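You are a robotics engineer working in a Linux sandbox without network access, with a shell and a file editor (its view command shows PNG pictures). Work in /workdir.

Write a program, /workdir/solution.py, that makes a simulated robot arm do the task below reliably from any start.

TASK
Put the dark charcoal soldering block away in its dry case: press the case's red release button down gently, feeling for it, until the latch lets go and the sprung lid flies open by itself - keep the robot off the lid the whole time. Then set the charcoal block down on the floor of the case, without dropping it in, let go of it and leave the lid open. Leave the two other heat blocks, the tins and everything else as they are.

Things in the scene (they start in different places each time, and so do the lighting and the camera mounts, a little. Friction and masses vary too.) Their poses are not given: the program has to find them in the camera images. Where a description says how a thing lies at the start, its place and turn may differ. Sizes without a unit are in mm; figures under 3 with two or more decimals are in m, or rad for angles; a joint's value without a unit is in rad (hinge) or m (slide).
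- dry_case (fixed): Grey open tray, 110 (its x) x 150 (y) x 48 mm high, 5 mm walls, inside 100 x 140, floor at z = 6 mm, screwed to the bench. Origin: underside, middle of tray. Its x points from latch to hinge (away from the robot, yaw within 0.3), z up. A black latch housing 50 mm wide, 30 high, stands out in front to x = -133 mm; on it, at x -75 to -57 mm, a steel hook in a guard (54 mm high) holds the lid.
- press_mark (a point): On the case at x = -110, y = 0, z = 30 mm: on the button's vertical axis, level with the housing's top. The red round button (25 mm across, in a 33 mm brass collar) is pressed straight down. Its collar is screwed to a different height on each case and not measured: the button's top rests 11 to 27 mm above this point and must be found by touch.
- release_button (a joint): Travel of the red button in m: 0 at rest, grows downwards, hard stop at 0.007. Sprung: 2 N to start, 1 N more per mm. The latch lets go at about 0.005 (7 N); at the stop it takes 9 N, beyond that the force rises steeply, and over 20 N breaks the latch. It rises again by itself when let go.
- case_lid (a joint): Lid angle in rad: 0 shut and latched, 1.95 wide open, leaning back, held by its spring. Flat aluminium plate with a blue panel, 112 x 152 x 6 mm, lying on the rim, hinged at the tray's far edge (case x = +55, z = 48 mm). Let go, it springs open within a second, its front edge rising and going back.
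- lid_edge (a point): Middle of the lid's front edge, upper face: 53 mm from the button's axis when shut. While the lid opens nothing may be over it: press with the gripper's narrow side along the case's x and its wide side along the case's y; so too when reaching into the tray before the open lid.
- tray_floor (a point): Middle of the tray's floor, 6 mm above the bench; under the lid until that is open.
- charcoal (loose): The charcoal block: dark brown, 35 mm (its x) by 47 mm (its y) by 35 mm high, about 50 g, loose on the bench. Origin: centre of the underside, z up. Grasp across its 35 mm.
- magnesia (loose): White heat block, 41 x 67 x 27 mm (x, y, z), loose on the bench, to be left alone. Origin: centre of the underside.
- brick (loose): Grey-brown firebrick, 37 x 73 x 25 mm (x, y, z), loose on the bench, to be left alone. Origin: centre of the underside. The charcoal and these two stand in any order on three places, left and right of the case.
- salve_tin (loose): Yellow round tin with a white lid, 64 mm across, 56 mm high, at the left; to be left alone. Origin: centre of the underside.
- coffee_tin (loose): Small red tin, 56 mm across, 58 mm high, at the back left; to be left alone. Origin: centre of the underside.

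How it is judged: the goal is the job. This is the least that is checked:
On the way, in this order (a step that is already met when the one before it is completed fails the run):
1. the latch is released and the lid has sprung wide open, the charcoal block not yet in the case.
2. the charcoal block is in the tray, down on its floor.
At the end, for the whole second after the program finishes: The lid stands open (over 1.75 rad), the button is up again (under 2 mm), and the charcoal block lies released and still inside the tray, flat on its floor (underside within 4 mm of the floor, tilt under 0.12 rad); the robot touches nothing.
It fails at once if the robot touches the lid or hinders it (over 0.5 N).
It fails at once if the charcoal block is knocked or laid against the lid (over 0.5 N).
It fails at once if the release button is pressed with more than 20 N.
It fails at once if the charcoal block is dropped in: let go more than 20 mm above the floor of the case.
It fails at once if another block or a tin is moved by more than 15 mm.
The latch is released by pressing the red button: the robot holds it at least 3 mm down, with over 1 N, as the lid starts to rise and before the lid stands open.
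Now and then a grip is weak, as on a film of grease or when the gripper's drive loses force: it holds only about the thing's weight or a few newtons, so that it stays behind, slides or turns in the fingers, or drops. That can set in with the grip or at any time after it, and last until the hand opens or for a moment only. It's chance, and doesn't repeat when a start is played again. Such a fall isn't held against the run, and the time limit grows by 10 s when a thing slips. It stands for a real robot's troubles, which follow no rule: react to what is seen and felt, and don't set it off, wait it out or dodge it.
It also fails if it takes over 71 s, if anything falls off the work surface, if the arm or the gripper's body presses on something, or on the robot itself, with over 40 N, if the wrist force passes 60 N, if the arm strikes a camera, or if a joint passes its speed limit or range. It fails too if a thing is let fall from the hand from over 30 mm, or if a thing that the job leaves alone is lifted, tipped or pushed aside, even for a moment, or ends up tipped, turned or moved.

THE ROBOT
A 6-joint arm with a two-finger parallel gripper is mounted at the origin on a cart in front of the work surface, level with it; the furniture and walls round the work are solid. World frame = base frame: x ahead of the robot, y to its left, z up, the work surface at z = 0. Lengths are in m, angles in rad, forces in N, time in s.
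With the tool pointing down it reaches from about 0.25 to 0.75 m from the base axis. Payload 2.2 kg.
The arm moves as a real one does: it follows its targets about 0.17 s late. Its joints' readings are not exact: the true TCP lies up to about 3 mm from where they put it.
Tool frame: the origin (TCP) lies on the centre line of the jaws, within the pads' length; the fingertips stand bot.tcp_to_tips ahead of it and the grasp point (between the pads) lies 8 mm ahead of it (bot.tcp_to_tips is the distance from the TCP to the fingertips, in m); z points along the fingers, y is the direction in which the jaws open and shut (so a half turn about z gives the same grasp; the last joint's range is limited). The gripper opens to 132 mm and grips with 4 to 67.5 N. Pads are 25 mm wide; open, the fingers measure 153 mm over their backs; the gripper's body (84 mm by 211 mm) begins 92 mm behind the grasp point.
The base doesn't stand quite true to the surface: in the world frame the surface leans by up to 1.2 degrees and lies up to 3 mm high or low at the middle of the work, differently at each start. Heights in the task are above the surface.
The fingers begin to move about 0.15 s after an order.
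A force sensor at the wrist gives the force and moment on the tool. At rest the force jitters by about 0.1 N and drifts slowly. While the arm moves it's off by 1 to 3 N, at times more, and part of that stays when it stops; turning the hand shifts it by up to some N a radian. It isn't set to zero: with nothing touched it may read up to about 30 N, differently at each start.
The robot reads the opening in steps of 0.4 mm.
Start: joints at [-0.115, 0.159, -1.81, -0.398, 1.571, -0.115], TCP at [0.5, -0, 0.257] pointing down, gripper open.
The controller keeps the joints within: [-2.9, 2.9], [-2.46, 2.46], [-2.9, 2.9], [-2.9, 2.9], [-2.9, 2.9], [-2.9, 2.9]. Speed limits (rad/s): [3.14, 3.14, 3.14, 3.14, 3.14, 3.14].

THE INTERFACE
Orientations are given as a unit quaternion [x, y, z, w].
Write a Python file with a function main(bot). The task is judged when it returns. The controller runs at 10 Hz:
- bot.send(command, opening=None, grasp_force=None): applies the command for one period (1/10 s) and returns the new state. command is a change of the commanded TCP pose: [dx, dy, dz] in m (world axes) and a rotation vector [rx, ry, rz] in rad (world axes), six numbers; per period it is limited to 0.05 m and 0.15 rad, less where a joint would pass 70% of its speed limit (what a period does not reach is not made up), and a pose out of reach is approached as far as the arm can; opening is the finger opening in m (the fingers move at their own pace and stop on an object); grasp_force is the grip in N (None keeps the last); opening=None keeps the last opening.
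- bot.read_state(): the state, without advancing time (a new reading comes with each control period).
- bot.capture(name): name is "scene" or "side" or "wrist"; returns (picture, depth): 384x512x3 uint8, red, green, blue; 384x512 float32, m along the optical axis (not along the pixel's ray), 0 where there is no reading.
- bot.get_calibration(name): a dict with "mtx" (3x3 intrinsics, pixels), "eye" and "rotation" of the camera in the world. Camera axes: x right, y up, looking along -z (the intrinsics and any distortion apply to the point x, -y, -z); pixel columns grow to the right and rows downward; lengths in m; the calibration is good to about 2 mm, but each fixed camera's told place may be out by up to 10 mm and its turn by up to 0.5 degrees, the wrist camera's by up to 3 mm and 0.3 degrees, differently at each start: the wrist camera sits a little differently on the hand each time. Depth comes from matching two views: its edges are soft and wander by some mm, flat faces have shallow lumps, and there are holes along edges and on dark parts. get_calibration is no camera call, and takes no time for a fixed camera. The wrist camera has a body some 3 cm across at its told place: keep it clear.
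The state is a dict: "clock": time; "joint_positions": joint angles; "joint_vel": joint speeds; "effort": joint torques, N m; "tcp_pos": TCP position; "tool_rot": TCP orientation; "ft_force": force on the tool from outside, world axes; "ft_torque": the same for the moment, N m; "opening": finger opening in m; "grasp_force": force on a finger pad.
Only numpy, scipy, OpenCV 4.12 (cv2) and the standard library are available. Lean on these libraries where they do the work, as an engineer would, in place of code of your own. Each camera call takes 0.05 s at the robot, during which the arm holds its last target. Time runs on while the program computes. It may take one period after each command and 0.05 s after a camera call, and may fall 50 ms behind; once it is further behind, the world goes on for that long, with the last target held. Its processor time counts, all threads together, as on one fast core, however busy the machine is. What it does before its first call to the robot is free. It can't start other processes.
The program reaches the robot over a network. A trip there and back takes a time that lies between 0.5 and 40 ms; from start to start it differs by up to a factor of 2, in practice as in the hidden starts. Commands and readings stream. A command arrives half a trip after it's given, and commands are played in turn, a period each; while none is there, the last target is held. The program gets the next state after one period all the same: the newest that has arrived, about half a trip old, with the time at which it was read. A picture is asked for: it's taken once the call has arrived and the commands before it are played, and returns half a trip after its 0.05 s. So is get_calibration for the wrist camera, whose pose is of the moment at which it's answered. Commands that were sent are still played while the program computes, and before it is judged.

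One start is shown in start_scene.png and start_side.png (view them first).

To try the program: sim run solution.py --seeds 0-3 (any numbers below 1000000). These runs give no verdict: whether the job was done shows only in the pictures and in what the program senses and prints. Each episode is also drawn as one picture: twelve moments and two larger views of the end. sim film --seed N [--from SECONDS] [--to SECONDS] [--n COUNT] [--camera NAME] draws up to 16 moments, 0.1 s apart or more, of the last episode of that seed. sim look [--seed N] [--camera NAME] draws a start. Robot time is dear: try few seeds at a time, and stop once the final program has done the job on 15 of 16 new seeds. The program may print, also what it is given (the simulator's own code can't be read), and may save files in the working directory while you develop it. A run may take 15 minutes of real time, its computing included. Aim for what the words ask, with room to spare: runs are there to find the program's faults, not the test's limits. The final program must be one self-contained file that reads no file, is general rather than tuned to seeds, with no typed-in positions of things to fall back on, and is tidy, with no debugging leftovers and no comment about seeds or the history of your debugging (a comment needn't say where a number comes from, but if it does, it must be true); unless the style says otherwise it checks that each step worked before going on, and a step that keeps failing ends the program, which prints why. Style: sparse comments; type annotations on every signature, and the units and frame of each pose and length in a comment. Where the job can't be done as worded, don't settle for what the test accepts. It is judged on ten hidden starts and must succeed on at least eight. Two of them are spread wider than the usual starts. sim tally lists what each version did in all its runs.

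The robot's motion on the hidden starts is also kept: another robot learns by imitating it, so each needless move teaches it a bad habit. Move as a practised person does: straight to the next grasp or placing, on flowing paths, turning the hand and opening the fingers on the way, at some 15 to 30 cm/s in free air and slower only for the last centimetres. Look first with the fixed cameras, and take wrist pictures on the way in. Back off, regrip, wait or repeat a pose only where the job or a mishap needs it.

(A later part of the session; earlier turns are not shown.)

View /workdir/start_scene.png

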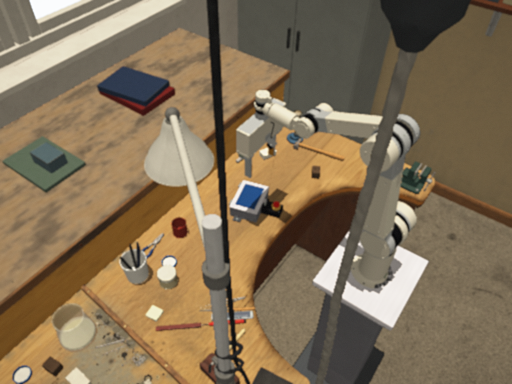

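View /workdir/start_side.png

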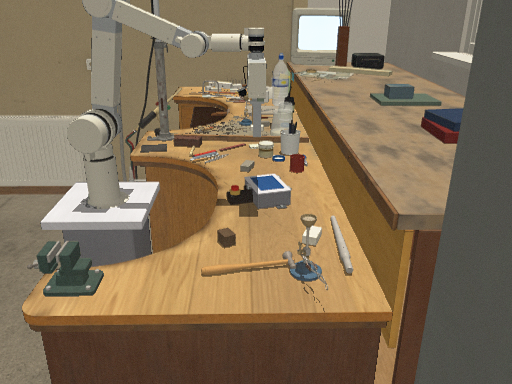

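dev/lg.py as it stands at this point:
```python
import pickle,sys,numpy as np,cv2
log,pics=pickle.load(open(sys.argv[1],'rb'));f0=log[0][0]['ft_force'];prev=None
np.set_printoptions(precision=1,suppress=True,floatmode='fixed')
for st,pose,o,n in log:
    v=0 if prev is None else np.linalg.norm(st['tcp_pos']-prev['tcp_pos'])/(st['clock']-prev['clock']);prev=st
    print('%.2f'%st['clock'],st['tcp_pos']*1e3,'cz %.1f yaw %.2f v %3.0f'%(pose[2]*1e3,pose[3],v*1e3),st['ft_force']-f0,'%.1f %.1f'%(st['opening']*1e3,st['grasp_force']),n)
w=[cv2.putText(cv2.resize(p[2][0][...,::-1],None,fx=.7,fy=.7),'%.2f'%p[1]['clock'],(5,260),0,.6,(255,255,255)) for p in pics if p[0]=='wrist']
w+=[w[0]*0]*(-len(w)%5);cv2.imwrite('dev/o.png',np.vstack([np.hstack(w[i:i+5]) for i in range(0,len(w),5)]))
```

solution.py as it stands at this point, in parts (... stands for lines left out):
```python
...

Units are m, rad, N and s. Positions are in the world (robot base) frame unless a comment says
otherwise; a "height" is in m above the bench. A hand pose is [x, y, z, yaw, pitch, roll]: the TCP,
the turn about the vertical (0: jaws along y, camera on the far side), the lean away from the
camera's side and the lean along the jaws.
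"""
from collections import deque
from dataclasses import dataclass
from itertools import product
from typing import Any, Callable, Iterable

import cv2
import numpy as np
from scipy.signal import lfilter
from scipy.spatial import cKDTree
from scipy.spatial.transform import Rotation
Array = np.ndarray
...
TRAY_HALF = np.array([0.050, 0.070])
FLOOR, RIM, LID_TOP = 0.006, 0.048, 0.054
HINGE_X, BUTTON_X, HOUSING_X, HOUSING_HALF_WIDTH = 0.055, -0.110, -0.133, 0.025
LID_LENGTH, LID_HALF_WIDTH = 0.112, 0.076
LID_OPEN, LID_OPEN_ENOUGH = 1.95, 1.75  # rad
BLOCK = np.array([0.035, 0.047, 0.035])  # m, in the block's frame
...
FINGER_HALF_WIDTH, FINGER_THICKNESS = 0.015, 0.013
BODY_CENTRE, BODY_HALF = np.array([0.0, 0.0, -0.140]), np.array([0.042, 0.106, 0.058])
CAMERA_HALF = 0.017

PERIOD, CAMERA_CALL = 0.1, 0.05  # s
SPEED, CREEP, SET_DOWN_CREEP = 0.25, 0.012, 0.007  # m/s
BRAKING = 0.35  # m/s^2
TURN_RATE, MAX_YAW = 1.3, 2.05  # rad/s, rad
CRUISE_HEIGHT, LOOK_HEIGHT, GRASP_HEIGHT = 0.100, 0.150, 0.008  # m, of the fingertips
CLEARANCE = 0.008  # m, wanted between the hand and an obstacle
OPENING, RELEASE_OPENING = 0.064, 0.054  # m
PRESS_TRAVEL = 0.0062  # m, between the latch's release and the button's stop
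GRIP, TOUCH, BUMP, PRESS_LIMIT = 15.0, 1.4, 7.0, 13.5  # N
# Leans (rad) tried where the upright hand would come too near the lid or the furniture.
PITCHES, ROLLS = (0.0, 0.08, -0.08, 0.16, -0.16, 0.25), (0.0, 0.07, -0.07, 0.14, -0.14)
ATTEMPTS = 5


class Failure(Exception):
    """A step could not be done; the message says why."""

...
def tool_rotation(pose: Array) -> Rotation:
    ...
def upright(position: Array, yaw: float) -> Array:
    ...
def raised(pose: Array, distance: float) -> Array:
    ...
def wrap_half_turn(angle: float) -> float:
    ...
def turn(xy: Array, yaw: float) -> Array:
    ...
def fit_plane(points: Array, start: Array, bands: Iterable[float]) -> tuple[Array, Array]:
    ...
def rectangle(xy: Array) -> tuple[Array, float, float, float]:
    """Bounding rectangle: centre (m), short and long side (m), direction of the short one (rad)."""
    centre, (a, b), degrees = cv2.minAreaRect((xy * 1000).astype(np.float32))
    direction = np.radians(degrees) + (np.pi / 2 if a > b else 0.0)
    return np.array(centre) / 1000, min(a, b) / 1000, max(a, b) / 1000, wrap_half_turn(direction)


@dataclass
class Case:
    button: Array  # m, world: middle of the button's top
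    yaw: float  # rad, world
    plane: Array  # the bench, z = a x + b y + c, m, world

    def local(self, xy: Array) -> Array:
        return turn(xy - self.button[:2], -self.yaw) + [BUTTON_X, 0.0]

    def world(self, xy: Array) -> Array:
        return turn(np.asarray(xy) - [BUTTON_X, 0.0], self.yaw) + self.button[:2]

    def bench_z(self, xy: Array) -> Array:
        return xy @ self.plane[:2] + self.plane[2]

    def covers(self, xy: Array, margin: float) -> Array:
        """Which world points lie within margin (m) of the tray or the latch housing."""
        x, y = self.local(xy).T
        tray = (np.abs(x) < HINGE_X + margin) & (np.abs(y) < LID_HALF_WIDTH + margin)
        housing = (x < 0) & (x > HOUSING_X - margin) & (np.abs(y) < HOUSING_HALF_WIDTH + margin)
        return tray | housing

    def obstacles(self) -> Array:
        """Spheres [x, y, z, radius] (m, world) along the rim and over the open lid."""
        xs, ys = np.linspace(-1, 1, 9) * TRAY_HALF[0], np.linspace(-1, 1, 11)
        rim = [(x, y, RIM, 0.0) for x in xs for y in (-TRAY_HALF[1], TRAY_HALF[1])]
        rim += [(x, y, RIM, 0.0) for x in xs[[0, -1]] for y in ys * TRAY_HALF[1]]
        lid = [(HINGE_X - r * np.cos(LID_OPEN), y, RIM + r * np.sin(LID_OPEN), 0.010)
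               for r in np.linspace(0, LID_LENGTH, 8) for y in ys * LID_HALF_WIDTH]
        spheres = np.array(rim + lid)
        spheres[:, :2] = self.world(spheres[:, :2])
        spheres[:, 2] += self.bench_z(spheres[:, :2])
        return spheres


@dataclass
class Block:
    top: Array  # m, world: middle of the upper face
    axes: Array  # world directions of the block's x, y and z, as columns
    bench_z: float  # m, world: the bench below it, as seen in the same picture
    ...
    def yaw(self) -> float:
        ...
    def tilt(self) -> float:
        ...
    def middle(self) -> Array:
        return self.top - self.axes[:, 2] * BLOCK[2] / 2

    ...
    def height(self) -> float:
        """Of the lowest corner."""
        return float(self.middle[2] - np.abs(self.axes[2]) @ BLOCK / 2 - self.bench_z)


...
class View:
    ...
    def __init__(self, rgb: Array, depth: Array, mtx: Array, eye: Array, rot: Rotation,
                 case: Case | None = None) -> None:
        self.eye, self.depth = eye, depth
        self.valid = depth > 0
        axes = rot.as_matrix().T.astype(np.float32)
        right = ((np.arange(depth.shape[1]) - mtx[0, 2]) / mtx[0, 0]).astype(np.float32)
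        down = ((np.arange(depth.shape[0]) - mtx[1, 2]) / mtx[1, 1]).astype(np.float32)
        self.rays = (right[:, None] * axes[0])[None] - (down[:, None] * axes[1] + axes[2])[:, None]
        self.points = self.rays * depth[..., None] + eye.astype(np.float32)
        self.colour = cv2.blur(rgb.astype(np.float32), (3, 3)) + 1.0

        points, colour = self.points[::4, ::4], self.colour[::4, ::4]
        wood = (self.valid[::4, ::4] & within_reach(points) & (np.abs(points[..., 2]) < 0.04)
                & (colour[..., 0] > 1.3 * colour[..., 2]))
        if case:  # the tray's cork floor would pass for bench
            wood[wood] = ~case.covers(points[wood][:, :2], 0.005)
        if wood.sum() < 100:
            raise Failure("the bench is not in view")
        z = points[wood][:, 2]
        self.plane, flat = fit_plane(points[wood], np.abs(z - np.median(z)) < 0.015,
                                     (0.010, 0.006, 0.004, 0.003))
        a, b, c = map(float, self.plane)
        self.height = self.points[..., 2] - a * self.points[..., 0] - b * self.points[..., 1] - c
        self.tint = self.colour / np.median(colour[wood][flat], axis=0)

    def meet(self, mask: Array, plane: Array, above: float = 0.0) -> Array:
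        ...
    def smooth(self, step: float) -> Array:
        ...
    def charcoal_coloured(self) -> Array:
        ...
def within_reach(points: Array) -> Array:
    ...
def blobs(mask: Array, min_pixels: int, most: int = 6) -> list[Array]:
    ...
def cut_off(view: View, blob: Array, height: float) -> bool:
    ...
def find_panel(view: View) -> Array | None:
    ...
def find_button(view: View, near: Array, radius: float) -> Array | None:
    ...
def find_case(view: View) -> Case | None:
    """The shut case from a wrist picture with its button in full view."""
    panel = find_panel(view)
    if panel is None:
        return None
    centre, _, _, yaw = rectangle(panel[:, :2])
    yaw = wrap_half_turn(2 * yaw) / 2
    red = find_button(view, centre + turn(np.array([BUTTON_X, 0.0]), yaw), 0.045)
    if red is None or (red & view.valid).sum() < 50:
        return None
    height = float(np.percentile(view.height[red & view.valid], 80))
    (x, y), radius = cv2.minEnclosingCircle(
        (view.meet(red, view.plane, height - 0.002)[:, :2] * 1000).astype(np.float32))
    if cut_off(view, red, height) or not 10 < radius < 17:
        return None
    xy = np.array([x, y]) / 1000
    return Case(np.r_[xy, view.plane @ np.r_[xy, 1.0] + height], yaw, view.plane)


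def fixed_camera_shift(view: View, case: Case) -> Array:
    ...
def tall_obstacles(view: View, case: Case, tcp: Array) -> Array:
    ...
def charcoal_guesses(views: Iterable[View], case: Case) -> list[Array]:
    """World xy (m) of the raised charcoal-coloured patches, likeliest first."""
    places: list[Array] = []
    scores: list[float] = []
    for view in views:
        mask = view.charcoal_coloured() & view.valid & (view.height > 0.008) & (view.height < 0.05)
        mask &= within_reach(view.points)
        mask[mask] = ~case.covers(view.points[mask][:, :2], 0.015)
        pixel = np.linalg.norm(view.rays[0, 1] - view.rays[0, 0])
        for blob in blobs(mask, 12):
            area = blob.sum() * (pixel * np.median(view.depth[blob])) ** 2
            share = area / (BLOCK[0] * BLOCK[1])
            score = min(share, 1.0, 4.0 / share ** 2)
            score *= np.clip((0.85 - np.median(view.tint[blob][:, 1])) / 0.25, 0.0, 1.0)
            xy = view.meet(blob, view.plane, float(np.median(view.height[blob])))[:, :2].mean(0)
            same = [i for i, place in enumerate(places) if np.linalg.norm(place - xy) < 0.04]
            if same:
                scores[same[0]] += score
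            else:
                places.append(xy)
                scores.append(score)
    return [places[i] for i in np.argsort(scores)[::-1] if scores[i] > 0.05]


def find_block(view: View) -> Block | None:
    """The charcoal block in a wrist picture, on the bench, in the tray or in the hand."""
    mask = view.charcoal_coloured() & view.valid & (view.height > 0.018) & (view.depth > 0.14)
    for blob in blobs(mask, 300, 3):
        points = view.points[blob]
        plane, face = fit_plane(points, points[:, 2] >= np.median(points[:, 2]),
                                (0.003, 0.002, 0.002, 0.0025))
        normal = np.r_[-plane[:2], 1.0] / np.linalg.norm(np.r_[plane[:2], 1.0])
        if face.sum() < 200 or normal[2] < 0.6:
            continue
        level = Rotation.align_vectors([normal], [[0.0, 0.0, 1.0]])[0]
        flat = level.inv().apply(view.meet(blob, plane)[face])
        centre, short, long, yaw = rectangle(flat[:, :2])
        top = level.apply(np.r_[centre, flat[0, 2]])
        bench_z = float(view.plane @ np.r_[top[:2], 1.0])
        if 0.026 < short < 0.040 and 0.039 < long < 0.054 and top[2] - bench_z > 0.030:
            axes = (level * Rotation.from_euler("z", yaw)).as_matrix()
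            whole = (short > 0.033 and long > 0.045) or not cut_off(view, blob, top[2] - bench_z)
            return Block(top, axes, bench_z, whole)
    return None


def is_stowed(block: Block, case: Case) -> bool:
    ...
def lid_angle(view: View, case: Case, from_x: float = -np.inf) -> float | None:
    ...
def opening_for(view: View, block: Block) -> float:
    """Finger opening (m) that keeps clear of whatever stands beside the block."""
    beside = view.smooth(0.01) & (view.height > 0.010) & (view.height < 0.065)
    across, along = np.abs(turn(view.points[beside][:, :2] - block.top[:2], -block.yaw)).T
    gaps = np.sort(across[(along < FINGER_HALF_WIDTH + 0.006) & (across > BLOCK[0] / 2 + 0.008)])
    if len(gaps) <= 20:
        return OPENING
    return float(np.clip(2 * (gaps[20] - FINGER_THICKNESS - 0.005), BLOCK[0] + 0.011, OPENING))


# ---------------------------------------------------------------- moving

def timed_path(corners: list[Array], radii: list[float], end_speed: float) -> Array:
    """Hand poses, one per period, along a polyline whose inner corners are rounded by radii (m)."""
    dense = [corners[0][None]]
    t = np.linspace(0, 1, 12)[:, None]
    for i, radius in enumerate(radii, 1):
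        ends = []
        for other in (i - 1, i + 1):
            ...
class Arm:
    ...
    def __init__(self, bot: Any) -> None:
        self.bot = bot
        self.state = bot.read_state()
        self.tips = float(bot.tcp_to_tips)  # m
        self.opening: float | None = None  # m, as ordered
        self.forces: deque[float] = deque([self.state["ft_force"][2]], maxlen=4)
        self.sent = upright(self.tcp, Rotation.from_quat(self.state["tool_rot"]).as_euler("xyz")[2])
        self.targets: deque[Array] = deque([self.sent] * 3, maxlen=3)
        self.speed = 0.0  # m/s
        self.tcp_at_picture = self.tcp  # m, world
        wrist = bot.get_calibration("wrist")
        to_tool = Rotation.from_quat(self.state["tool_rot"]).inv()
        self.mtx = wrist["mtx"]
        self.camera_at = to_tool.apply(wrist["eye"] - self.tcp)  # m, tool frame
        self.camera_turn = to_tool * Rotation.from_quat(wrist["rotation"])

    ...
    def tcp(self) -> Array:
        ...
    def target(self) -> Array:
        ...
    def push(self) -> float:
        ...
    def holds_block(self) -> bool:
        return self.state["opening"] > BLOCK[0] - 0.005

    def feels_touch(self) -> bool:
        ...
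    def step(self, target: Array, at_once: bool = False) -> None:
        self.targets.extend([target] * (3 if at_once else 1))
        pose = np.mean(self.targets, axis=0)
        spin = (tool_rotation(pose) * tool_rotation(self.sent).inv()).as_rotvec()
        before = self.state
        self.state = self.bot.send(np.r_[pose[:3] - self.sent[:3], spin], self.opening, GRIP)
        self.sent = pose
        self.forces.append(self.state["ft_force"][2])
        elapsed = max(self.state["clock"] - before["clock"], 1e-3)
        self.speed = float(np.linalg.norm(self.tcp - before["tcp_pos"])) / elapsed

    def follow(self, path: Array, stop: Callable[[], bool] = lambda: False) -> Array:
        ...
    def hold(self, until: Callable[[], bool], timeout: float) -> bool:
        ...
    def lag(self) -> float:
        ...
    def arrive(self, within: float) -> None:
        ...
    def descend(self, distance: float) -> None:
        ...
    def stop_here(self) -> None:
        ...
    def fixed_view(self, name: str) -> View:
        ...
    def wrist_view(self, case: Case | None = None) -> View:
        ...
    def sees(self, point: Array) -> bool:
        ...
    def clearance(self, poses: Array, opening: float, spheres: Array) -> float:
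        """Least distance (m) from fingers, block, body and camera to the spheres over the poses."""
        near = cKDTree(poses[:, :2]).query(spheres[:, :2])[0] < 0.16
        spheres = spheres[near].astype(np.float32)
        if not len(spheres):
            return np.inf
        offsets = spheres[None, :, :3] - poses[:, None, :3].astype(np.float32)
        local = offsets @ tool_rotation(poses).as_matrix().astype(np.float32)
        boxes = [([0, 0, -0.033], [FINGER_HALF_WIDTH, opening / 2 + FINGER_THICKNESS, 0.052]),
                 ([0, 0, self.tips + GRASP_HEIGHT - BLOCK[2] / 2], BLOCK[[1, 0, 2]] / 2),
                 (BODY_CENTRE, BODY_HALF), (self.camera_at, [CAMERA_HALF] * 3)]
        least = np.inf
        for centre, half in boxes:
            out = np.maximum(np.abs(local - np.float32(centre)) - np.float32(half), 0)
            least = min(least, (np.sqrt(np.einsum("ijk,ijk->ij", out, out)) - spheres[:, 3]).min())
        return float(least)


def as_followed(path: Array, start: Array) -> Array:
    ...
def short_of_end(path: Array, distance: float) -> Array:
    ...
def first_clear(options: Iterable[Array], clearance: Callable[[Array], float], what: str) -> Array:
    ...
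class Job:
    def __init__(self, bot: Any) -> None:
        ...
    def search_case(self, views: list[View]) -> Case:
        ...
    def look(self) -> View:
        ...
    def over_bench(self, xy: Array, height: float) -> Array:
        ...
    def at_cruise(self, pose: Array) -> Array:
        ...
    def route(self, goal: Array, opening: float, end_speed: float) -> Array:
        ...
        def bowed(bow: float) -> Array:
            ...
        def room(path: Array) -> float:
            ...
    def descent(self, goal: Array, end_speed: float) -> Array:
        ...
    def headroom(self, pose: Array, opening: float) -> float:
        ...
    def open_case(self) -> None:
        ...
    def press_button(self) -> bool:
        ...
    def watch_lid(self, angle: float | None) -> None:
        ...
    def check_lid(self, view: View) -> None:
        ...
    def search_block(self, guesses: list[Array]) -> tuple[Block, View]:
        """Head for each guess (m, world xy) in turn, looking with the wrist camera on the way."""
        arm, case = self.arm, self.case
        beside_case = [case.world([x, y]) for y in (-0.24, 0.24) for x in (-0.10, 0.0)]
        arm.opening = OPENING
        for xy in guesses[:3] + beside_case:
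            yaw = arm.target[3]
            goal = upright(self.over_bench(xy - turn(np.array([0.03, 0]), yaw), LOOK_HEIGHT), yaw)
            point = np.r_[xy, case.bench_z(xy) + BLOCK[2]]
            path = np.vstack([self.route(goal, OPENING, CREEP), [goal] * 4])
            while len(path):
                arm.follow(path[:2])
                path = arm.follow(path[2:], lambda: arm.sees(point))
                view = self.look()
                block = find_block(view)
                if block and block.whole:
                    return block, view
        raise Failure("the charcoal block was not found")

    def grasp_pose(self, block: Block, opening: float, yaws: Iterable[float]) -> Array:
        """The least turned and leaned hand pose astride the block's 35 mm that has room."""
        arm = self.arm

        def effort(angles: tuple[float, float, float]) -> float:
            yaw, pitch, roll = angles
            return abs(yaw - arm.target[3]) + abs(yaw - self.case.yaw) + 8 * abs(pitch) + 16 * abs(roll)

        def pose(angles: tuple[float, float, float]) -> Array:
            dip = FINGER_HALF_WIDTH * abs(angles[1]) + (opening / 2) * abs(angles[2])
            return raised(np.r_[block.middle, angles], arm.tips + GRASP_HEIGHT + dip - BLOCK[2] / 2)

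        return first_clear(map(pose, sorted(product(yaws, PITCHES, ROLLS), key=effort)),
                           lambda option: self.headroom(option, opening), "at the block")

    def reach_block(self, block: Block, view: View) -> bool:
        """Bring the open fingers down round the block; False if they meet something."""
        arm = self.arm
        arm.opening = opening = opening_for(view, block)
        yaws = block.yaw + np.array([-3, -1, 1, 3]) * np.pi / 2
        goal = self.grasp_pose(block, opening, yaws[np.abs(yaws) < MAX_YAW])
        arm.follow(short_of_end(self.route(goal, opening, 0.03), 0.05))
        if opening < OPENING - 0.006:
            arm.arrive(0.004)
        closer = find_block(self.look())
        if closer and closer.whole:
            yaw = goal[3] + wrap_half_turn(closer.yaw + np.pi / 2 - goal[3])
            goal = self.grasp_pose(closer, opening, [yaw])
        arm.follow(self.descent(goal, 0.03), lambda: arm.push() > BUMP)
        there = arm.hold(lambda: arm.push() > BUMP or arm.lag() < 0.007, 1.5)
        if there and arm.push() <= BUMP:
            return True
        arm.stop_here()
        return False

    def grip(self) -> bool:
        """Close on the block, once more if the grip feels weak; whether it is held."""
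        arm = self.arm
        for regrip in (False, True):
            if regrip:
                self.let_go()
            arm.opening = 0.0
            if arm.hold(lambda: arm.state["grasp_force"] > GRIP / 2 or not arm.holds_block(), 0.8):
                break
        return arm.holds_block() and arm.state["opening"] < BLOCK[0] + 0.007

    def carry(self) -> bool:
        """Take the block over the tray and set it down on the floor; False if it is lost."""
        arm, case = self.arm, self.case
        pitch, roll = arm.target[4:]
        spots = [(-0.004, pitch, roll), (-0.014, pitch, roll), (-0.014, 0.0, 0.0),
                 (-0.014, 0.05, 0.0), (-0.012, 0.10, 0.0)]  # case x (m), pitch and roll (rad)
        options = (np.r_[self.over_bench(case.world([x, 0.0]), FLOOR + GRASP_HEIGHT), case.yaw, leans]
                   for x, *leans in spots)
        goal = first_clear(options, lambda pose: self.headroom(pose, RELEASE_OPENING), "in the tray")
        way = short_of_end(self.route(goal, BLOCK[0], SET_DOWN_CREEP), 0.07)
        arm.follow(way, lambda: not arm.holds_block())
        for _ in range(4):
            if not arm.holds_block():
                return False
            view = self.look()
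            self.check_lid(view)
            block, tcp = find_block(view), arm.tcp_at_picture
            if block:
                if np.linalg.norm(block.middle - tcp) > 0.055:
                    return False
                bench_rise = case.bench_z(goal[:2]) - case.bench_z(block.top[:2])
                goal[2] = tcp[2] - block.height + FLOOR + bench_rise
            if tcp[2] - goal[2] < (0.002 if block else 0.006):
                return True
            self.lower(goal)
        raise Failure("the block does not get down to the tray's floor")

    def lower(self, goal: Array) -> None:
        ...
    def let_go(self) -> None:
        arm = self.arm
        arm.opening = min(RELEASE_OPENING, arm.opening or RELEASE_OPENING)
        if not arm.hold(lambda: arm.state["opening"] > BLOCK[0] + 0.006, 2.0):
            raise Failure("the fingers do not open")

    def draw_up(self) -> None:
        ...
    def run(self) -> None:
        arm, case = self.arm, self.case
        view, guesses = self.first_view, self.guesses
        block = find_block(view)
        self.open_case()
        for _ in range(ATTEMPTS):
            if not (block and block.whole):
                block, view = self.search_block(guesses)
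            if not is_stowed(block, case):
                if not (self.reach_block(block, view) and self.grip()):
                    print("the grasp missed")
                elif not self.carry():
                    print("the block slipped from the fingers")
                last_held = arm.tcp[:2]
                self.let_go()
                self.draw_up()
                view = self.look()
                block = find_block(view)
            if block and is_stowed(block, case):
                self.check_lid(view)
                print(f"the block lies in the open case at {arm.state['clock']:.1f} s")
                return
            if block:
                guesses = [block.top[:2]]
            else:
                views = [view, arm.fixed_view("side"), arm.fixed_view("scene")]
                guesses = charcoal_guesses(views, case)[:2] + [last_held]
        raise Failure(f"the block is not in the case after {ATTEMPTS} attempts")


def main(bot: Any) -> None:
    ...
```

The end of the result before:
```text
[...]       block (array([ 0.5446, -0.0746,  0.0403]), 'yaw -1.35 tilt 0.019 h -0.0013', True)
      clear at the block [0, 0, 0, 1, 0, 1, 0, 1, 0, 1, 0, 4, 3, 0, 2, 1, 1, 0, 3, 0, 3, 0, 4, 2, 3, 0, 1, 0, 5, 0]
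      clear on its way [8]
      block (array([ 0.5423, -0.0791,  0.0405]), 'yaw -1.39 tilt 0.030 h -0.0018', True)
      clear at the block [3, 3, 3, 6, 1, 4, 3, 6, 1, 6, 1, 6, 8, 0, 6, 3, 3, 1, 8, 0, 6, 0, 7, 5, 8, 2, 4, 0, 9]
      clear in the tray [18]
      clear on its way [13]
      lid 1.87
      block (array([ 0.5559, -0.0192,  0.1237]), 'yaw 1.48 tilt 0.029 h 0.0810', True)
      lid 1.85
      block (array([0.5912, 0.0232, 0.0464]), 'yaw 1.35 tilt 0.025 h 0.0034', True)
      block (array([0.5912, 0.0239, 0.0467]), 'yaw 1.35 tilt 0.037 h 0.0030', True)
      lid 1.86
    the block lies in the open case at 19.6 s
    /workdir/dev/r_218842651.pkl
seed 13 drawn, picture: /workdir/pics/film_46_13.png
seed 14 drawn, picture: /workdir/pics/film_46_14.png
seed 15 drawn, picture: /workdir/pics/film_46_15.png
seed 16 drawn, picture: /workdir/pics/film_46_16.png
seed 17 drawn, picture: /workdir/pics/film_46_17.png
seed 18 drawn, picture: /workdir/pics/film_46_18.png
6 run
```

```bash
cd /workdir; python3 dev/lg.py dev/r_218810318.pkl | tail -22; cp dev/o.png dev/o1.png;  python3 dev/lg.py dev/r_218810505.pkl >/dev/null; cp dev/o.png dev/o2.png; python3 dev/lg.py dev/r_218810242.pkl >/dev/null; python3 -c "
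import cv2,numpy as np
cv2.imwrite('dev/o.png',np.vstack([cv2.imread('dev/o1.png')[269:],cv2.imread('dev/o2.png')[-269:],cv2.imread('dev/o.png')[-269:]]))"
```

View /workdir/dev/o.png

```text
14.88 [509.1  54.7 171.1] cz 171.9 yaw -0.09 v 179 [-0.6 -0.1  0.5] 64.1 0.0 _st<follow<search_block
15.04 [505.3  84.0 171.2] cz 169.7 yaw -0.09 v 177 [-0.4  1.1 -0.5] 64.1 0.0 _st<follow<reach_block
15.14 [504.3  92.3 171.3] cz 165.4 yaw -0.08 v  83 [-0.6  0.9  0.8] 59.3 0.0 _st<follow<reach_block
15.24 [502.7  92.7 169.1] cz 159.1 yaw -0.07 v  27 [-1.6  2.5  1.0] 47.8 0.0 _st<follow<reach_block
15.34 [501.7  81.5 165.5] cz 152.7 yaw -0.07 v 118 [-1.2  2.1  0.7] 46.2 0.0 _st<follow<reach_block
15.44 [501.8  61.8 160.9] cz 146.4 yaw -0.06 v 202 [ 0.3  0.0 -0.1] 46.2 0.0 _st<follow<reach_block
15.54 [501.8  39.4 154.8] cz 140.0 yaw -0.05 v 233 [-1.2 -1.9  1.9] 46.2 0.0 _st<follow<reach_block
15.64 [501.8  16.2 148.5] cz 132.4 yaw -0.04 v 240 [0.4 0.7 2.1] 46.2 0.0 _st<follow<reach_block
15.74 [502.0  -6.8 141.5] cz 120.5 yaw -0.03 v 240 [0.5 0.3 0.9] 46.2 0.0 _st<follow<reach_block
15.84 [502.3 -28.1 132.3] cz 103.8 yaw -0.03 v 232 [-1.1 -0.1  0.0] 46.2 0.0 _st<follow<reach_block
15.94 [502.5 -45.2 119.0] cz 84.6 yaw -0.02 v 216 [ 0.7 -1.3 -0.1] 46.2 0.0 _st<follow<reach_block
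16.04 [502.3 -56.2 102.2] cz 71.6 yaw -0.02 v 201 [ 2.1 -0.4  0.6] 46.2 0.0 _st<hold<arrive
16.14 [501.5 -61.4  86.3] cz 65.6 yaw -0.02 v 168 [ 1.0 -0.3 -0.8] 46.2 0.0 _st<hold<arrive
16.24 [501.1 -63.1  75.8] cz 65.6 yaw -0.02 v 106 [-5.8  4.2  8.3] 46.2 4.2 _st<hold<arrive
16.34 [501.0 -63.2  71.2] cz 65.6 yaw -0.02 v  46 [-5.5  5.4  9.5] 45.8 5.0 _st<hold<arrive
16.44 [501.3 -63.3  70.6] cz 65.6 yaw -0.02 v   7 [-15.7   8.3  25.5] 45.8 12.6 _st<hold<arrive
16.54 [501.2 -63.3  70.6] cz 65.6 yaw -0.02 v   0 [-16.2   8.3  24.7] 45.8 12.3 _st<hold<arrive
16.64 [501.2 -63.3  70.6] cz 65.6 yaw -0.02 v   0 [-16.0   8.4  24.6] 45.8 12.2 _st<hold<arrive
16.74 [501.2 -63.3  70.6] cz 65.6 yaw -0.02 v   0 [-16.1   8.4  24.5] 45.8 12.2 _st<hold<arrive
16.84 [501.2 -63.3  70.6] cz 65.6 yaw -0.02 v   0 [-15.9   8.3  24.5] 45.8 12.2 _st<hold<arrive
16.94 [501.2 -63.3  70.6] cz 65.6 yaw -0.02 v   0 [-16.1   8.4  24.5] 45.8 12.1 _st<hold<arrive
17.11 [501.3 -63.3  70.5] cz 60.7 yaw -0.02 v   1 [-19.7   9.2  30.6] 45.8 15.0 _st<follow<reach_block
```

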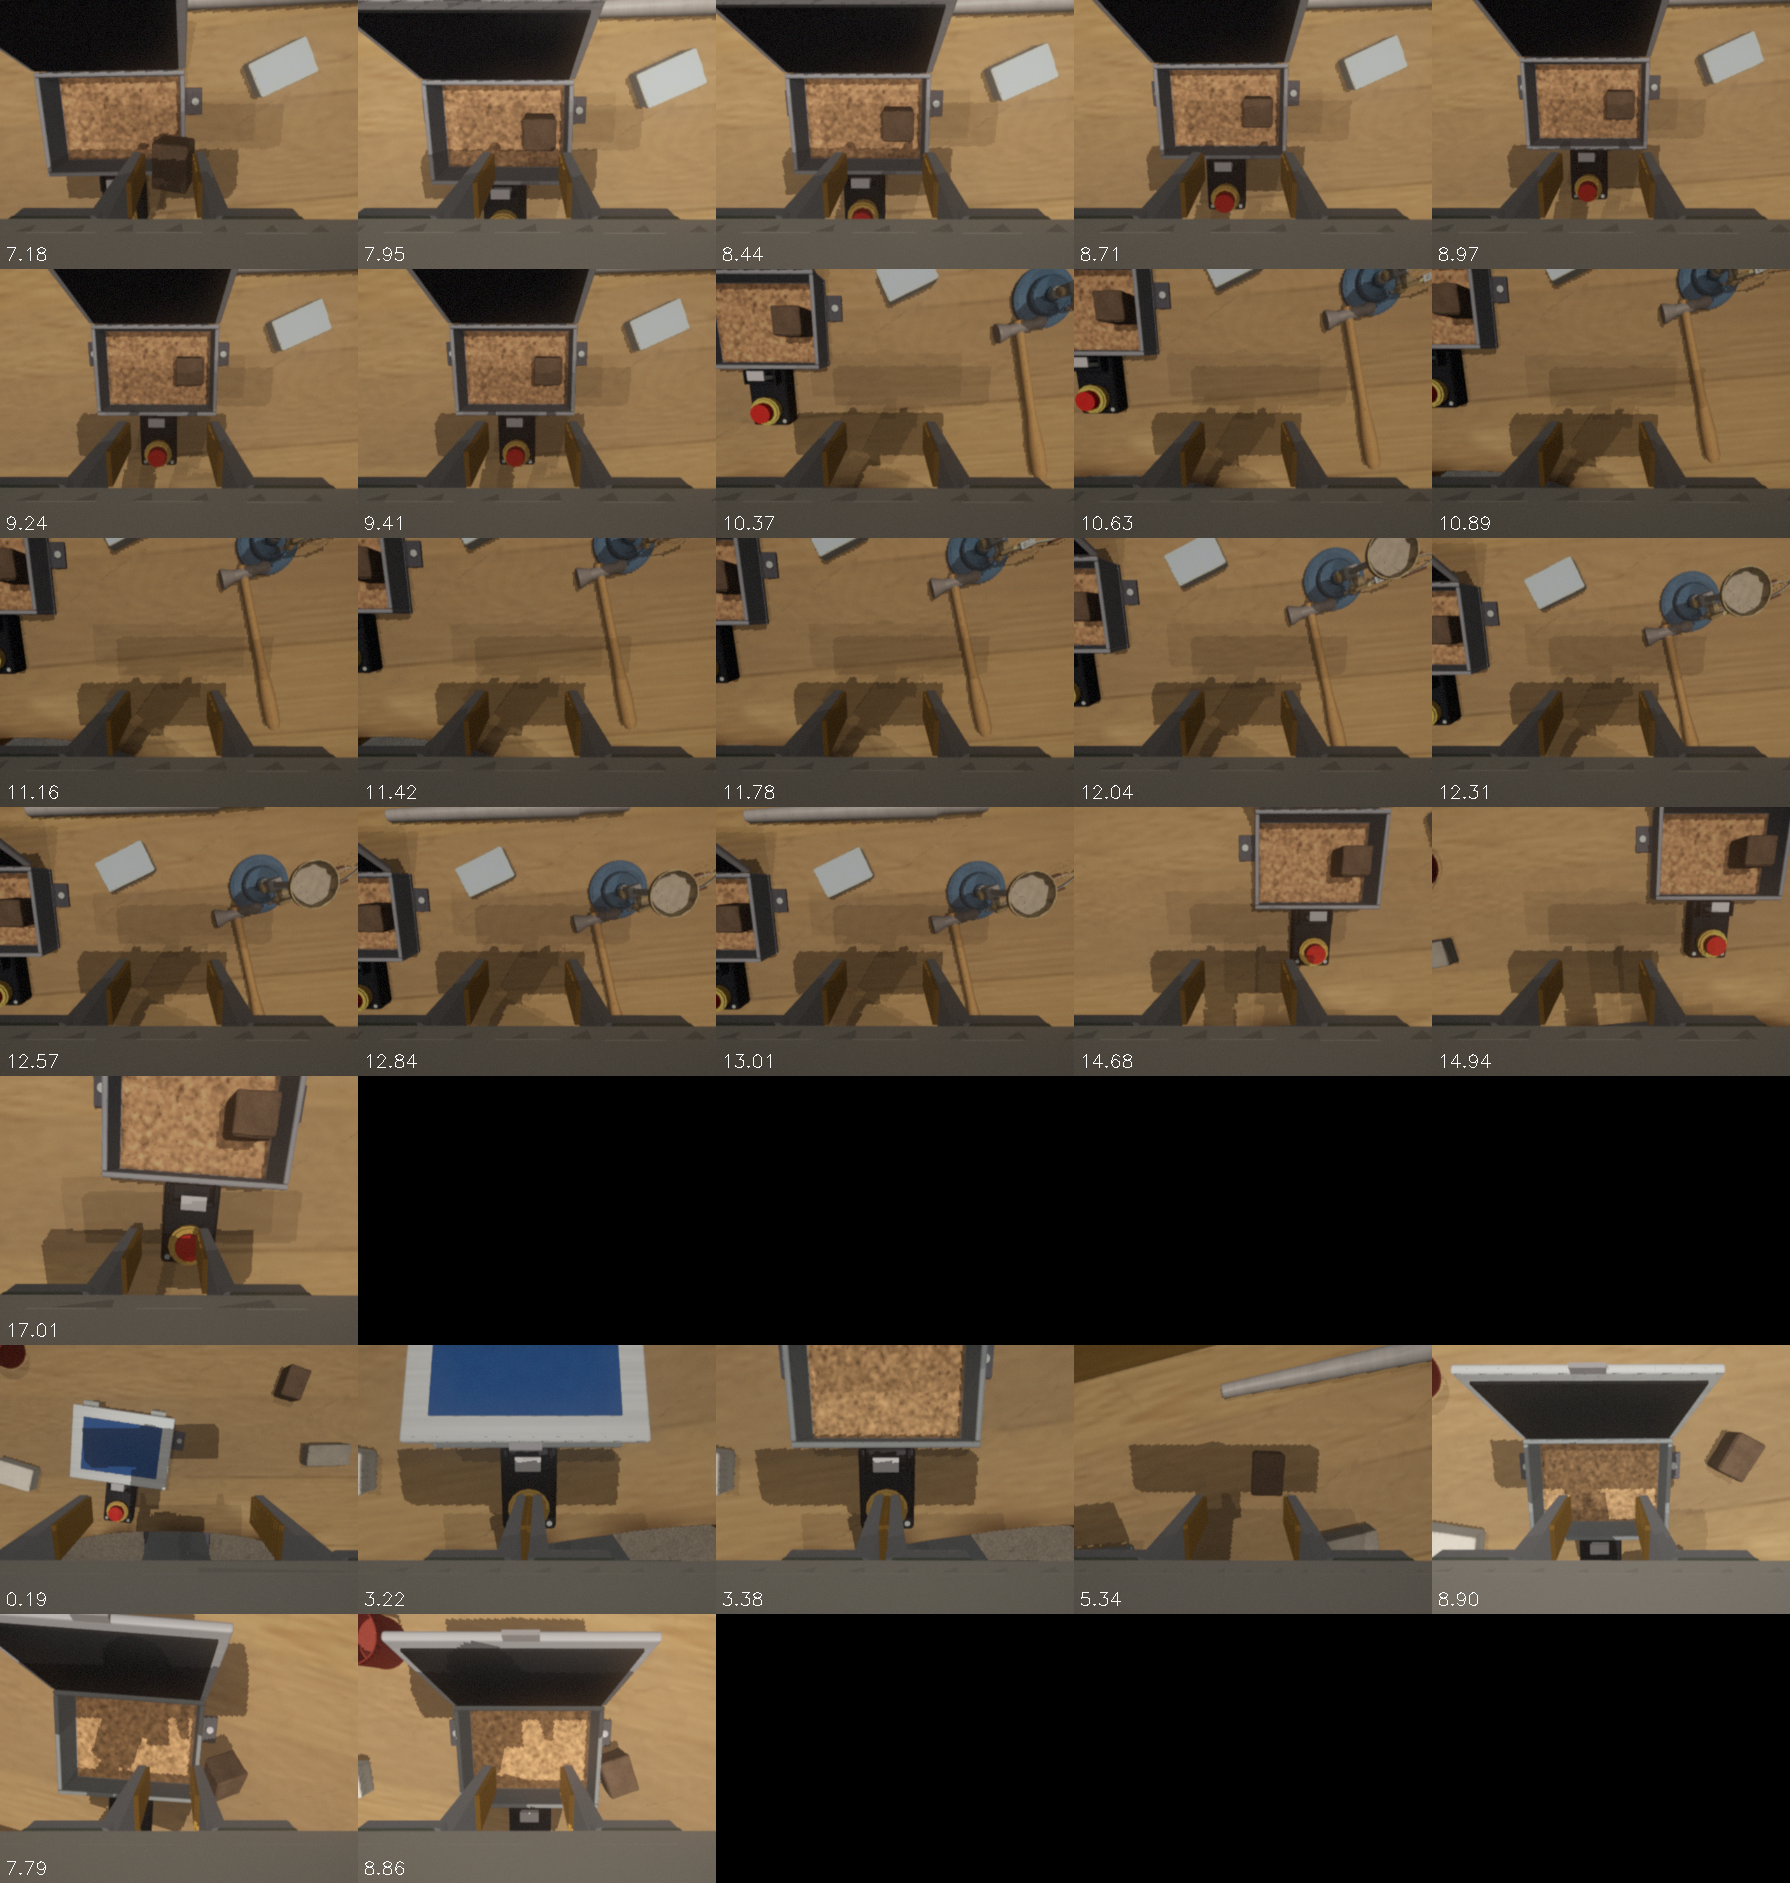

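```bash
cd /workdir; python3 - <<'E'
s=open('solution.py').read()
def rep(a,b,n=1):
    global s
    assert s.count(a)==n,(a,s.count(a))
    s=s.replace(a,b)
def between(a,b,new):
    global s
    i=s.index(a);j=s.index(b,i);s=s[:i]+new+s[j:]
rep("from dataclasses import dataclass\n","from dataclasses import dataclass, replace\n")
rep("OPENING, RELEASE_OPENING = 0.064, 0.054  # m","PLAY, RELEASE_PLAY = 0.029, 0.019  # m, finger opening over the block's width")
rep("PITCHES, ROLLS = (0.0, 0.08, -0.08, 0.16, -0.16, 0.25), (0.0, 0.07, -0.07, 0.14, -0.14)",
    "PITCHES = (0.0, 0.08, -0.08, 0.16, -0.16, 0.25, -0.25, 0.35, -0.35)\nROLLS = (0.0, 0.07, -0.07, 0.14, -0.14)")
rep('''        spheres = np.array(rim + lid)
''','''        housing = [(x, y, 0.025, 0.005) for x in np.linspace(HOUSING_X + 0.005, -HINGE_X, 7)
                   for y in (0.005 - HOUSING_HALF_WIDTH, HOUSING_HALF_WIDTH - 0.005)]
        latch = [(BUTTON_X, 0.0, 0.042, 0.017), (-0.066, 0.008, 0.042, 0.013),
                 (-0.066, -0.008, 0.042, 0.013)]
        spheres = np.array(rim + lid + housing + latch)
''')
rep("along the rim and over the open lid","along the rim, the open lid and the latch")
rep('''    bench_z: float  # m, world: the bench below it''','''    size: Array  # m, along those axes; the jaws close along the first
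    bench_z: float  # m, world: the bench below it''')
rep("self.axes[:, 2] * BLOCK[2] / 2","self.axes[:, 2] * self.size[2] / 2")
rep('''@ BLOCK / 2 - self.bench_z)
''','''@ self.size / 2 - self.bench_z)

    def crosswise(self) -> "Block":
        """The same block, described for a grasp across its other pair of sides."""
        return replace(self, axes=self.axes[:, [1, 0, 2]] * [1, -1, 1], size=self.size[[1, 0, 2]])
''')
rep("self.eye, self.depth = eye, depth","self.eye, self.depth, self.focal = eye, depth, mtx[0, 0]")
rep('''        pixel = np.linalg.norm(view.rays[0, 1] - view.rays[0, 0])
''','')
rep('''            area = blob.sum() * (pixel * np.median(view.depth[blob])) ** 2
            share = area / (BLOCK[0] * BLOCK[1])
''','''            share = ((view.depth[blob] / view.focal) ** 2).sum() / (BLOCK[0] * BLOCK[1])
''')
between("        if 0.026 < short < 0.040","    return None\n\n\ndef is_stowed",'''        height, axes = top[2] - bench_z, (level * Rotation.from_euler("z", yaw)).as_matrix()
        filled = ((view.depth[blob][face] / view.focal) ** 2).sum() / (short * long + 1e-9)
        if filled < 0.6 or not 0.026 < short < 0.040:
            continue
        whole = (short > 0.033 and long > 0.045) or not cut_off(view, blob, height)
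        if 0.039 < long < 0.054 and height > 0.030:
            return Block(top, axes, BLOCK, bench_z, whole)
        if whole and long < 0.039 and BLOCK[1] - 0.003 < height < BLOCK[1] + FLOOR + 0.003:
            return Block(top, axes, BLOCK[[0, 2, 1]], bench_z, whole)
''')
between('''    gaps = np.sort(''',"\n\n# ---------------------------------------------------------------- moving",'''    width = block.size[0]
    gaps = np.sort(across[(along < FINGER_HALF_WIDTH + 0.006) & (across > width / 2 + 0.008)])
    free = 2 * (gaps[20] - FINGER_THICKNESS - 0.005) if len(gaps) > 20 else np.inf
    return float(np.clip(free, width + 0.011, width + PLAY))
''')
rep("        self.speed = 0.0  # m/s\n","        self.speed = 0.0  # m/s\n        self.width = BLOCK[0]  # m, of the block between the jaws\n        self.bumped = False  # stays set until the caller clears it\n")
rep('''self.state["opening"] > BLOCK[0] - 0.005''','''self.state["opening"] > self.width - 0.005''')
rep('''        self.forces.append(self.state["ft_force"][2])
''','''        self.forces.append(self.state["ft_force"][2])
        self.bumped |= self.push() > BUMP
''')
rep('''        """Least distance (m) from fingers, block, body and camera to the spheres over the poses."""''','''        """Least distance (m) over the poses from the hand and what it holds to the spheres."""''')
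rep('''                 ([0, 0, self.tips + GRASP_HEIGHT - BLOCK[2] / 2], BLOCK[[1, 0, 2]] / 2),
                 (BODY_CENTRE, BODY_HALF), (self.camera_at, [CAMERA_HALF] * 3)]
''','''                 (BODY_CENTRE, BODY_HALF), (self.camera_at, [CAMERA_HALF] * 3)]
        if self.opening == 0.0 and self.holds_block():
            boxes.append(([0, 0, self.tips + GRASP_HEIGHT - BLOCK[2] / 2], BLOCK[[1, 0, 2]] / 2))
''')
rep("        arm.opening = OPENING\n","        arm.opening = BLOCK[0] + PLAY\n")
rep("self.route(goal, OPENING, CREEP)","self.route(goal, arm.opening, CREEP)")
rep("hand pose astride the block's 35 mm that has room","hand pose astride the block that has room")
between("    def reach_block(","    def grip(",'''    def plan_grasp(self, block: Block, view: View) -> Array:
        """Hand pose for a grasp across the block's first axis; sets the fingers for it."""
        arm = self.arm
        arm.width, arm.opening = block.size[0], opening_for(view, block)
        yaws = block.yaw + np.array([-3, -1, 1, 3]) * np.pi / 2
        return self.grasp_pose(block, arm.opening, yaws[np.abs(yaws) < MAX_YAW])

    def reach_block(self, block: Block, view: View) -> bool:
        """Bring the open fingers down round the block; False if they meet something."""
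        arm = self.arm
        try:
            goal = self.plan_grasp(block, view)
        except Failure:  # a block that fell against the case may only be had across its length
            goal = self.plan_grasp(block.crosswise(), view)
        arm.bumped = False
        arm.follow(short_of_end(self.route(goal, arm.opening, 0.03), 0.05), lambda: arm.bumped)
        if arm.opening < arm.width + PLAY - 0.006:
            arm.hold(lambda: arm.bumped or arm.lag() < 0.004, 1.0)
        closer = None if arm.bumped else find_block(self.look())
        if closer and closer.whole and np.linalg.norm(closer.top - block.top) < 0.012:
            closer = closer if closer.size[0] == arm.width else closer.crosswise()
            yaw = goal[3] + wrap_half_turn(closer.yaw + np.pi / 2 - goal[3])
            goal = self.grasp_pose(closer, arm.opening, [yaw])
        arm.follow(self.descent(goal, 0.03), lambda: arm.bumped)
        if arm.hold(lambda: arm.bumped or arm.lag() < 0.007, 1.5) and not arm.bumped:
            return True
        arm.stop_here()
        return False

''')
rep('''arm.state["opening"] < BLOCK[0] + 0.007''','''arm.state["opening"] < arm.width + 0.007''')
rep('''        goal = first_clear(options, lambda pose: self.headroom(pose, RELEASE_OPENING), "in the tray")
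        way = short_of_end(self.route(goal, BLOCK[0], SET_DOWN_CREEP), 0.07)
''','''        goal = first_clear(options, lambda pose: self.headroom(pose, arm.width + RELEASE_PLAY),
                           "in the tray")
        way = short_of_end(self.route(goal, arm.width, SET_DOWN_CREEP), 0.07)
''')
rep('''        arm.opening = min(RELEASE_OPENING, arm.opening or RELEASE_OPENING)
        if not arm.hold(lambda: arm.state["opening"] > BLOCK[0] + 0.006, 2.0):''','''        arm.opening = arm.opening or arm.width + RELEASE_PLAY
        if not arm.hold(lambda: arm.state["opening"] > arm.width + 0.006, 2.0):''')
rep('''            if not is_stowed(block, case):
''','''            if block.size[2] > BLOCK[2]:
                raise Failure("the block has tumbled onto its end, and its underside is not known")
            if not is_stowed(block, case):
''')
open('solution.py','w').write(s)
E
cat > dev/re.py.txt <<'E'
import sys;sys.path.insert(0,'/workdir')
import solution as S, numpy as np, pickle, glob
from scipy.spatial.transform import Rotation as R
g=pickle.load(open(sorted(glob.glob('dev/g_*'))[0],'rb'));c=g['wrist'][1];t=R.from_quat(g['state']['tool_rot']).inv()
at=t.apply(c['eye']-g['state']['tcp_pos']);tr=t*R.from_quat(c['rotation'])
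src=open('solution.py').read().replace("        if filled < 0.6","        LOG.append((round(short*1e3),round(long*1e3),round(height*1e3),round(float(filled),2),round(float(np.median(view.tint[blob][:,1])),2)))\n        if filled < 0.6")
S.LOG=[];exec(src,S.__dict__);P=[]
for f in sorted(glob.glob('dev/r_*')):
    log,pics=pickle.load(open(f,'rb'));out=[];case=None
    for n,st,(im,d) in pics:
        if n!='wrist':continue
        r=R.from_quat(st['tool_rot']);v=S.View(im,d,c['mtx'],st['tcp_pos']+r.apply(at),r*tr,case);case=case or S.find_case(v);S.LOG.clear();b=S.find_block(v)
        if S.LOG: out.append(str(S.LOG).replace(' ','')+('' if b else '!!')+('END' if b and b.size[2]>.04 else ''))
    print(f[-10:],' '.join(out))
    F=np.array([l[0]['ft_force'][2] for l in log]);P+=[F[i]-np.median(F[i-3:i]) for i in range(3,len(F)) if 'follow' in log[i][3] and 'open_case' not in log[i][3]]
print(np.percentile(P,[50,90,99,99.9]),np.sort(P)[-8:],len(P))
E
python3 - < dev/re.py.txt
```

```text
254181.pkl [(33,44,34,0.91,0.63)] [(32,45,35,0.91,0.62)] [(32,45,124,0.89,0.34)] [(32,45,40,0.89,0.39)] [(31,44,39,0.93,0.41)]
254277.pkl [(33,44,34,0.91,0.62)]
397806.pkl [(32,45,34,0.93,0.58)] [(32,43,34,0.93,0.57)] [(32,45,124,0.89,0.37)] [(32,45,39,0.89,0.4)] [(33,44,39,0.89,0.38)]
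397871.pkl [(33,44,34,0.93,0.62)] [(33,44,34,0.89,0.35)] [(32,46,124,0.87,0.34)] [(32,45,40,0.89,0.39)] [(32,45,39,0.92,0.36)]
397874.pkl [(33,43,35,0.94,0.61)] [(33,43,34,0.71,0.54)] [(32,45,123,0.92,0.36)] [(32,45,44,0.94,0.41)] [(31,44,39,0.91,0.38)]
398013.pkl [(34,44,35,0.86,0.6)] [(32,43,35,0.92,0.29)] [(32,45,126,0.89,0.3)] [(33,45,40,0.87,0.35)] [(33,45,40,0.86,0.32)]
520314.pkl [(31,45,35,0.88,0.62)] [(33,46,34,0.88,0.59)] [(33,45,34,0.89,0.59)] [(33,45,34,0.89,0.59)] [(33,45,34,0.91,0.59)] [(33,45,34,0.9,0.59)] [(33,45,34,0.9,0.6)] [(33,46,34,0.88,0.6)] [(32,43,34,0.92,0.57)] [(32,45,127,0.91,0.32)] [(32,44,40,0.92,0.38)] [(31,45,39,0.91,0.35)]
520392.pkl [(32,42,35,0.85,0.6)] [(32,44,35,0.92,0.54)] [(32,45,124,0.91,0.25)] [(32,45,40,0.91,0.3)] [(31,44,39,0.93,0.33)]
520487.pkl [(35,44,34,0.89,0.58)] [(31,32,35,0.26,0.4)]!! [(32,44,124,0.89,0.39)] [(32,44,39,0.9,0.44)] [(31,43,39,0.92,0.59)]
520489.pkl [(33,43,35,0.94,0.61)] [(33,44,35,0.72,0.55)] [(31,44,34,0.84,0.55)] [(32,44,34,0.9,0.56)] [(32,44,34,0.88,0.56)] [(32,43,34,0.9,0.56)] [(32,45,122,0.92,0.36)] [(32,45,39,0.92,0.4)] [(32,44,39,0.92,0.44)]
559869.pkl [(17,33,34,0.83,0.57)]!! [(33,44,34,0.89,0.37)] [(32,44,35,0.89,0.36)] [(32,45,124,0.88,0.31)] [(32,45,39,0.9,0.37)] [(31,44,39,0.91,0.33)]
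565192.pkl [(32,44,34,0.92,0.64)] [(32,44,34,0.91,0.64)] [(32,45,125,0.89,0.45)] [(32,45,39,0.9,0.58)] [(31,45,39,0.91,0.63)]
737435.pkl [(34,47,34,0.83,0.6)] [(27,54,34,0.49,0.6)]!! [(33,44,35,0.87,0.64)] [(28,46,34,0.71,0.61)] [(31,45,34,0.9,0.37)] [(32,44,34,0.9,0.38)] [(32,45,125,0.89,0.37)]
737575.pkl [(34,43,34,0.91,0.6)] [(31,45,34,0.9,0.59)] [(33,45,34,0.84,0.59)] [(32,45,34,0.9,0.59)] [(33,45,124,0.87,0.56)]
737678.pkl [(31,44,35,0.88,0.61)] [(31,44,35,0.91,0.61)] [(32,44,35,0.89,0.57)] [(32,45,35,0.89,0.37)] [(33,44,35,0.89,0.36)] [(33,44,35,0.86,0.37)] [(32,46,126,0.87,0.36)]
810142.pkl [(32,45,35,0.82,0.61)] [(30,45,35,0.5,0.42)]!! [(33,45,117,0.88,0.37)] [(33,45,39,0.71,0.43)]
810242.pkl [(32,46,34,0.95,0.64)] [(11,24,32,0.32,0.28)]!! [(31,44,35,0.81,0.7)] [(30,40,57,0.3,0.51)]!! [(35,45,34,0.82,0.68)]
810318.pkl [(19,43,34,0.71,0.61)]!! [(34,44,35,0.91,0.64)] [(32,45,35,0.88,0.51)] [(32,45,87,0.82,0.31)] [(32,33,51,0.9,0.52)]END [(31,32,51,0.91,0.52)]END [(32,33,51,0.91,0.52)]END [(31,32,51,0.95,0.53)]END [(32,32,51,0.92,0.54)]END [(32,32,51,0.92,0.54)]END [(31,33,51,0.96,0.59)]END [(32,33,51,0.94,0.57)]END [(32,34,52,0.93,0.56)]!! [(19,34,51,0.88,0.55)]!! [(17,33,51,0.85,0.54)]!! [(14,32,51,0.87,0.54)]!! [(19,32,51,0.89,0.57)]!! [(23,34,52,0.88,0.57),(15,33,147,0.28,0.57)]!! [(27,35,51,0.87,0.58),(8,25,147,0.46,0.63)]!! [(32,32,51,0.88,0.58),(11,30,147,0.37,0.59)]!! [(32,33,51,0.88,0.58),(13,33,147,0.33,0.61)]!! [(32,34,51,0.97,0.61)]END [(32,34,51,0.96,0.58)]END [(33,33,51,0.99,0.63)]END
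810505.pkl [(33,46,34,0.93,0.61)] [(33,44,35,0.91,0.39)] [(34,44,34,0.91,0.65)]
841469.pkl [(34,43,34,0.87,0.59)] [(33,43,34,0.86,0.61)] [(33,42,34,0.91,0.62)] [(32,45,34,0.88,0.58)] [(37,39,34,0.64,0.59)]!! [(32,44,34,0.89,0.58)] [(32,45,34,0.9,0.6)] [(32,45,34,0.85,0.59)] [(32,44,126,0.89,0.35)] [(33,45,39,0.89,0.4)] [(32,45,39,0.87,0.56)]
842651.pkl [(32,42,35,0.65,0.58)] [(33,43,34,0.9,0.61)] [(32,45,34,0.89,0.31)] [(32,45,35,0.82,0.32)] [(32,45,34,0.89,0.32)] [(32,44,34,0.91,0.31)] [(35,46,38,0.79,0.61)] [(32,45,34,0.86,0.64)] [(32,43,34,0.94,0.32)] [(33,44,117,0.93,0.33)] [(33,44,39,0.93,0.35)] [(33,43,39,0.92,0.34)]
[-0.08095734  1.62920112  3.26711543  4.19883012] [3.39250412 3.40619726 3.49547456 3.66197933 3.68038491 3.71419598
 4.3016313  6.04190063] 1176
```

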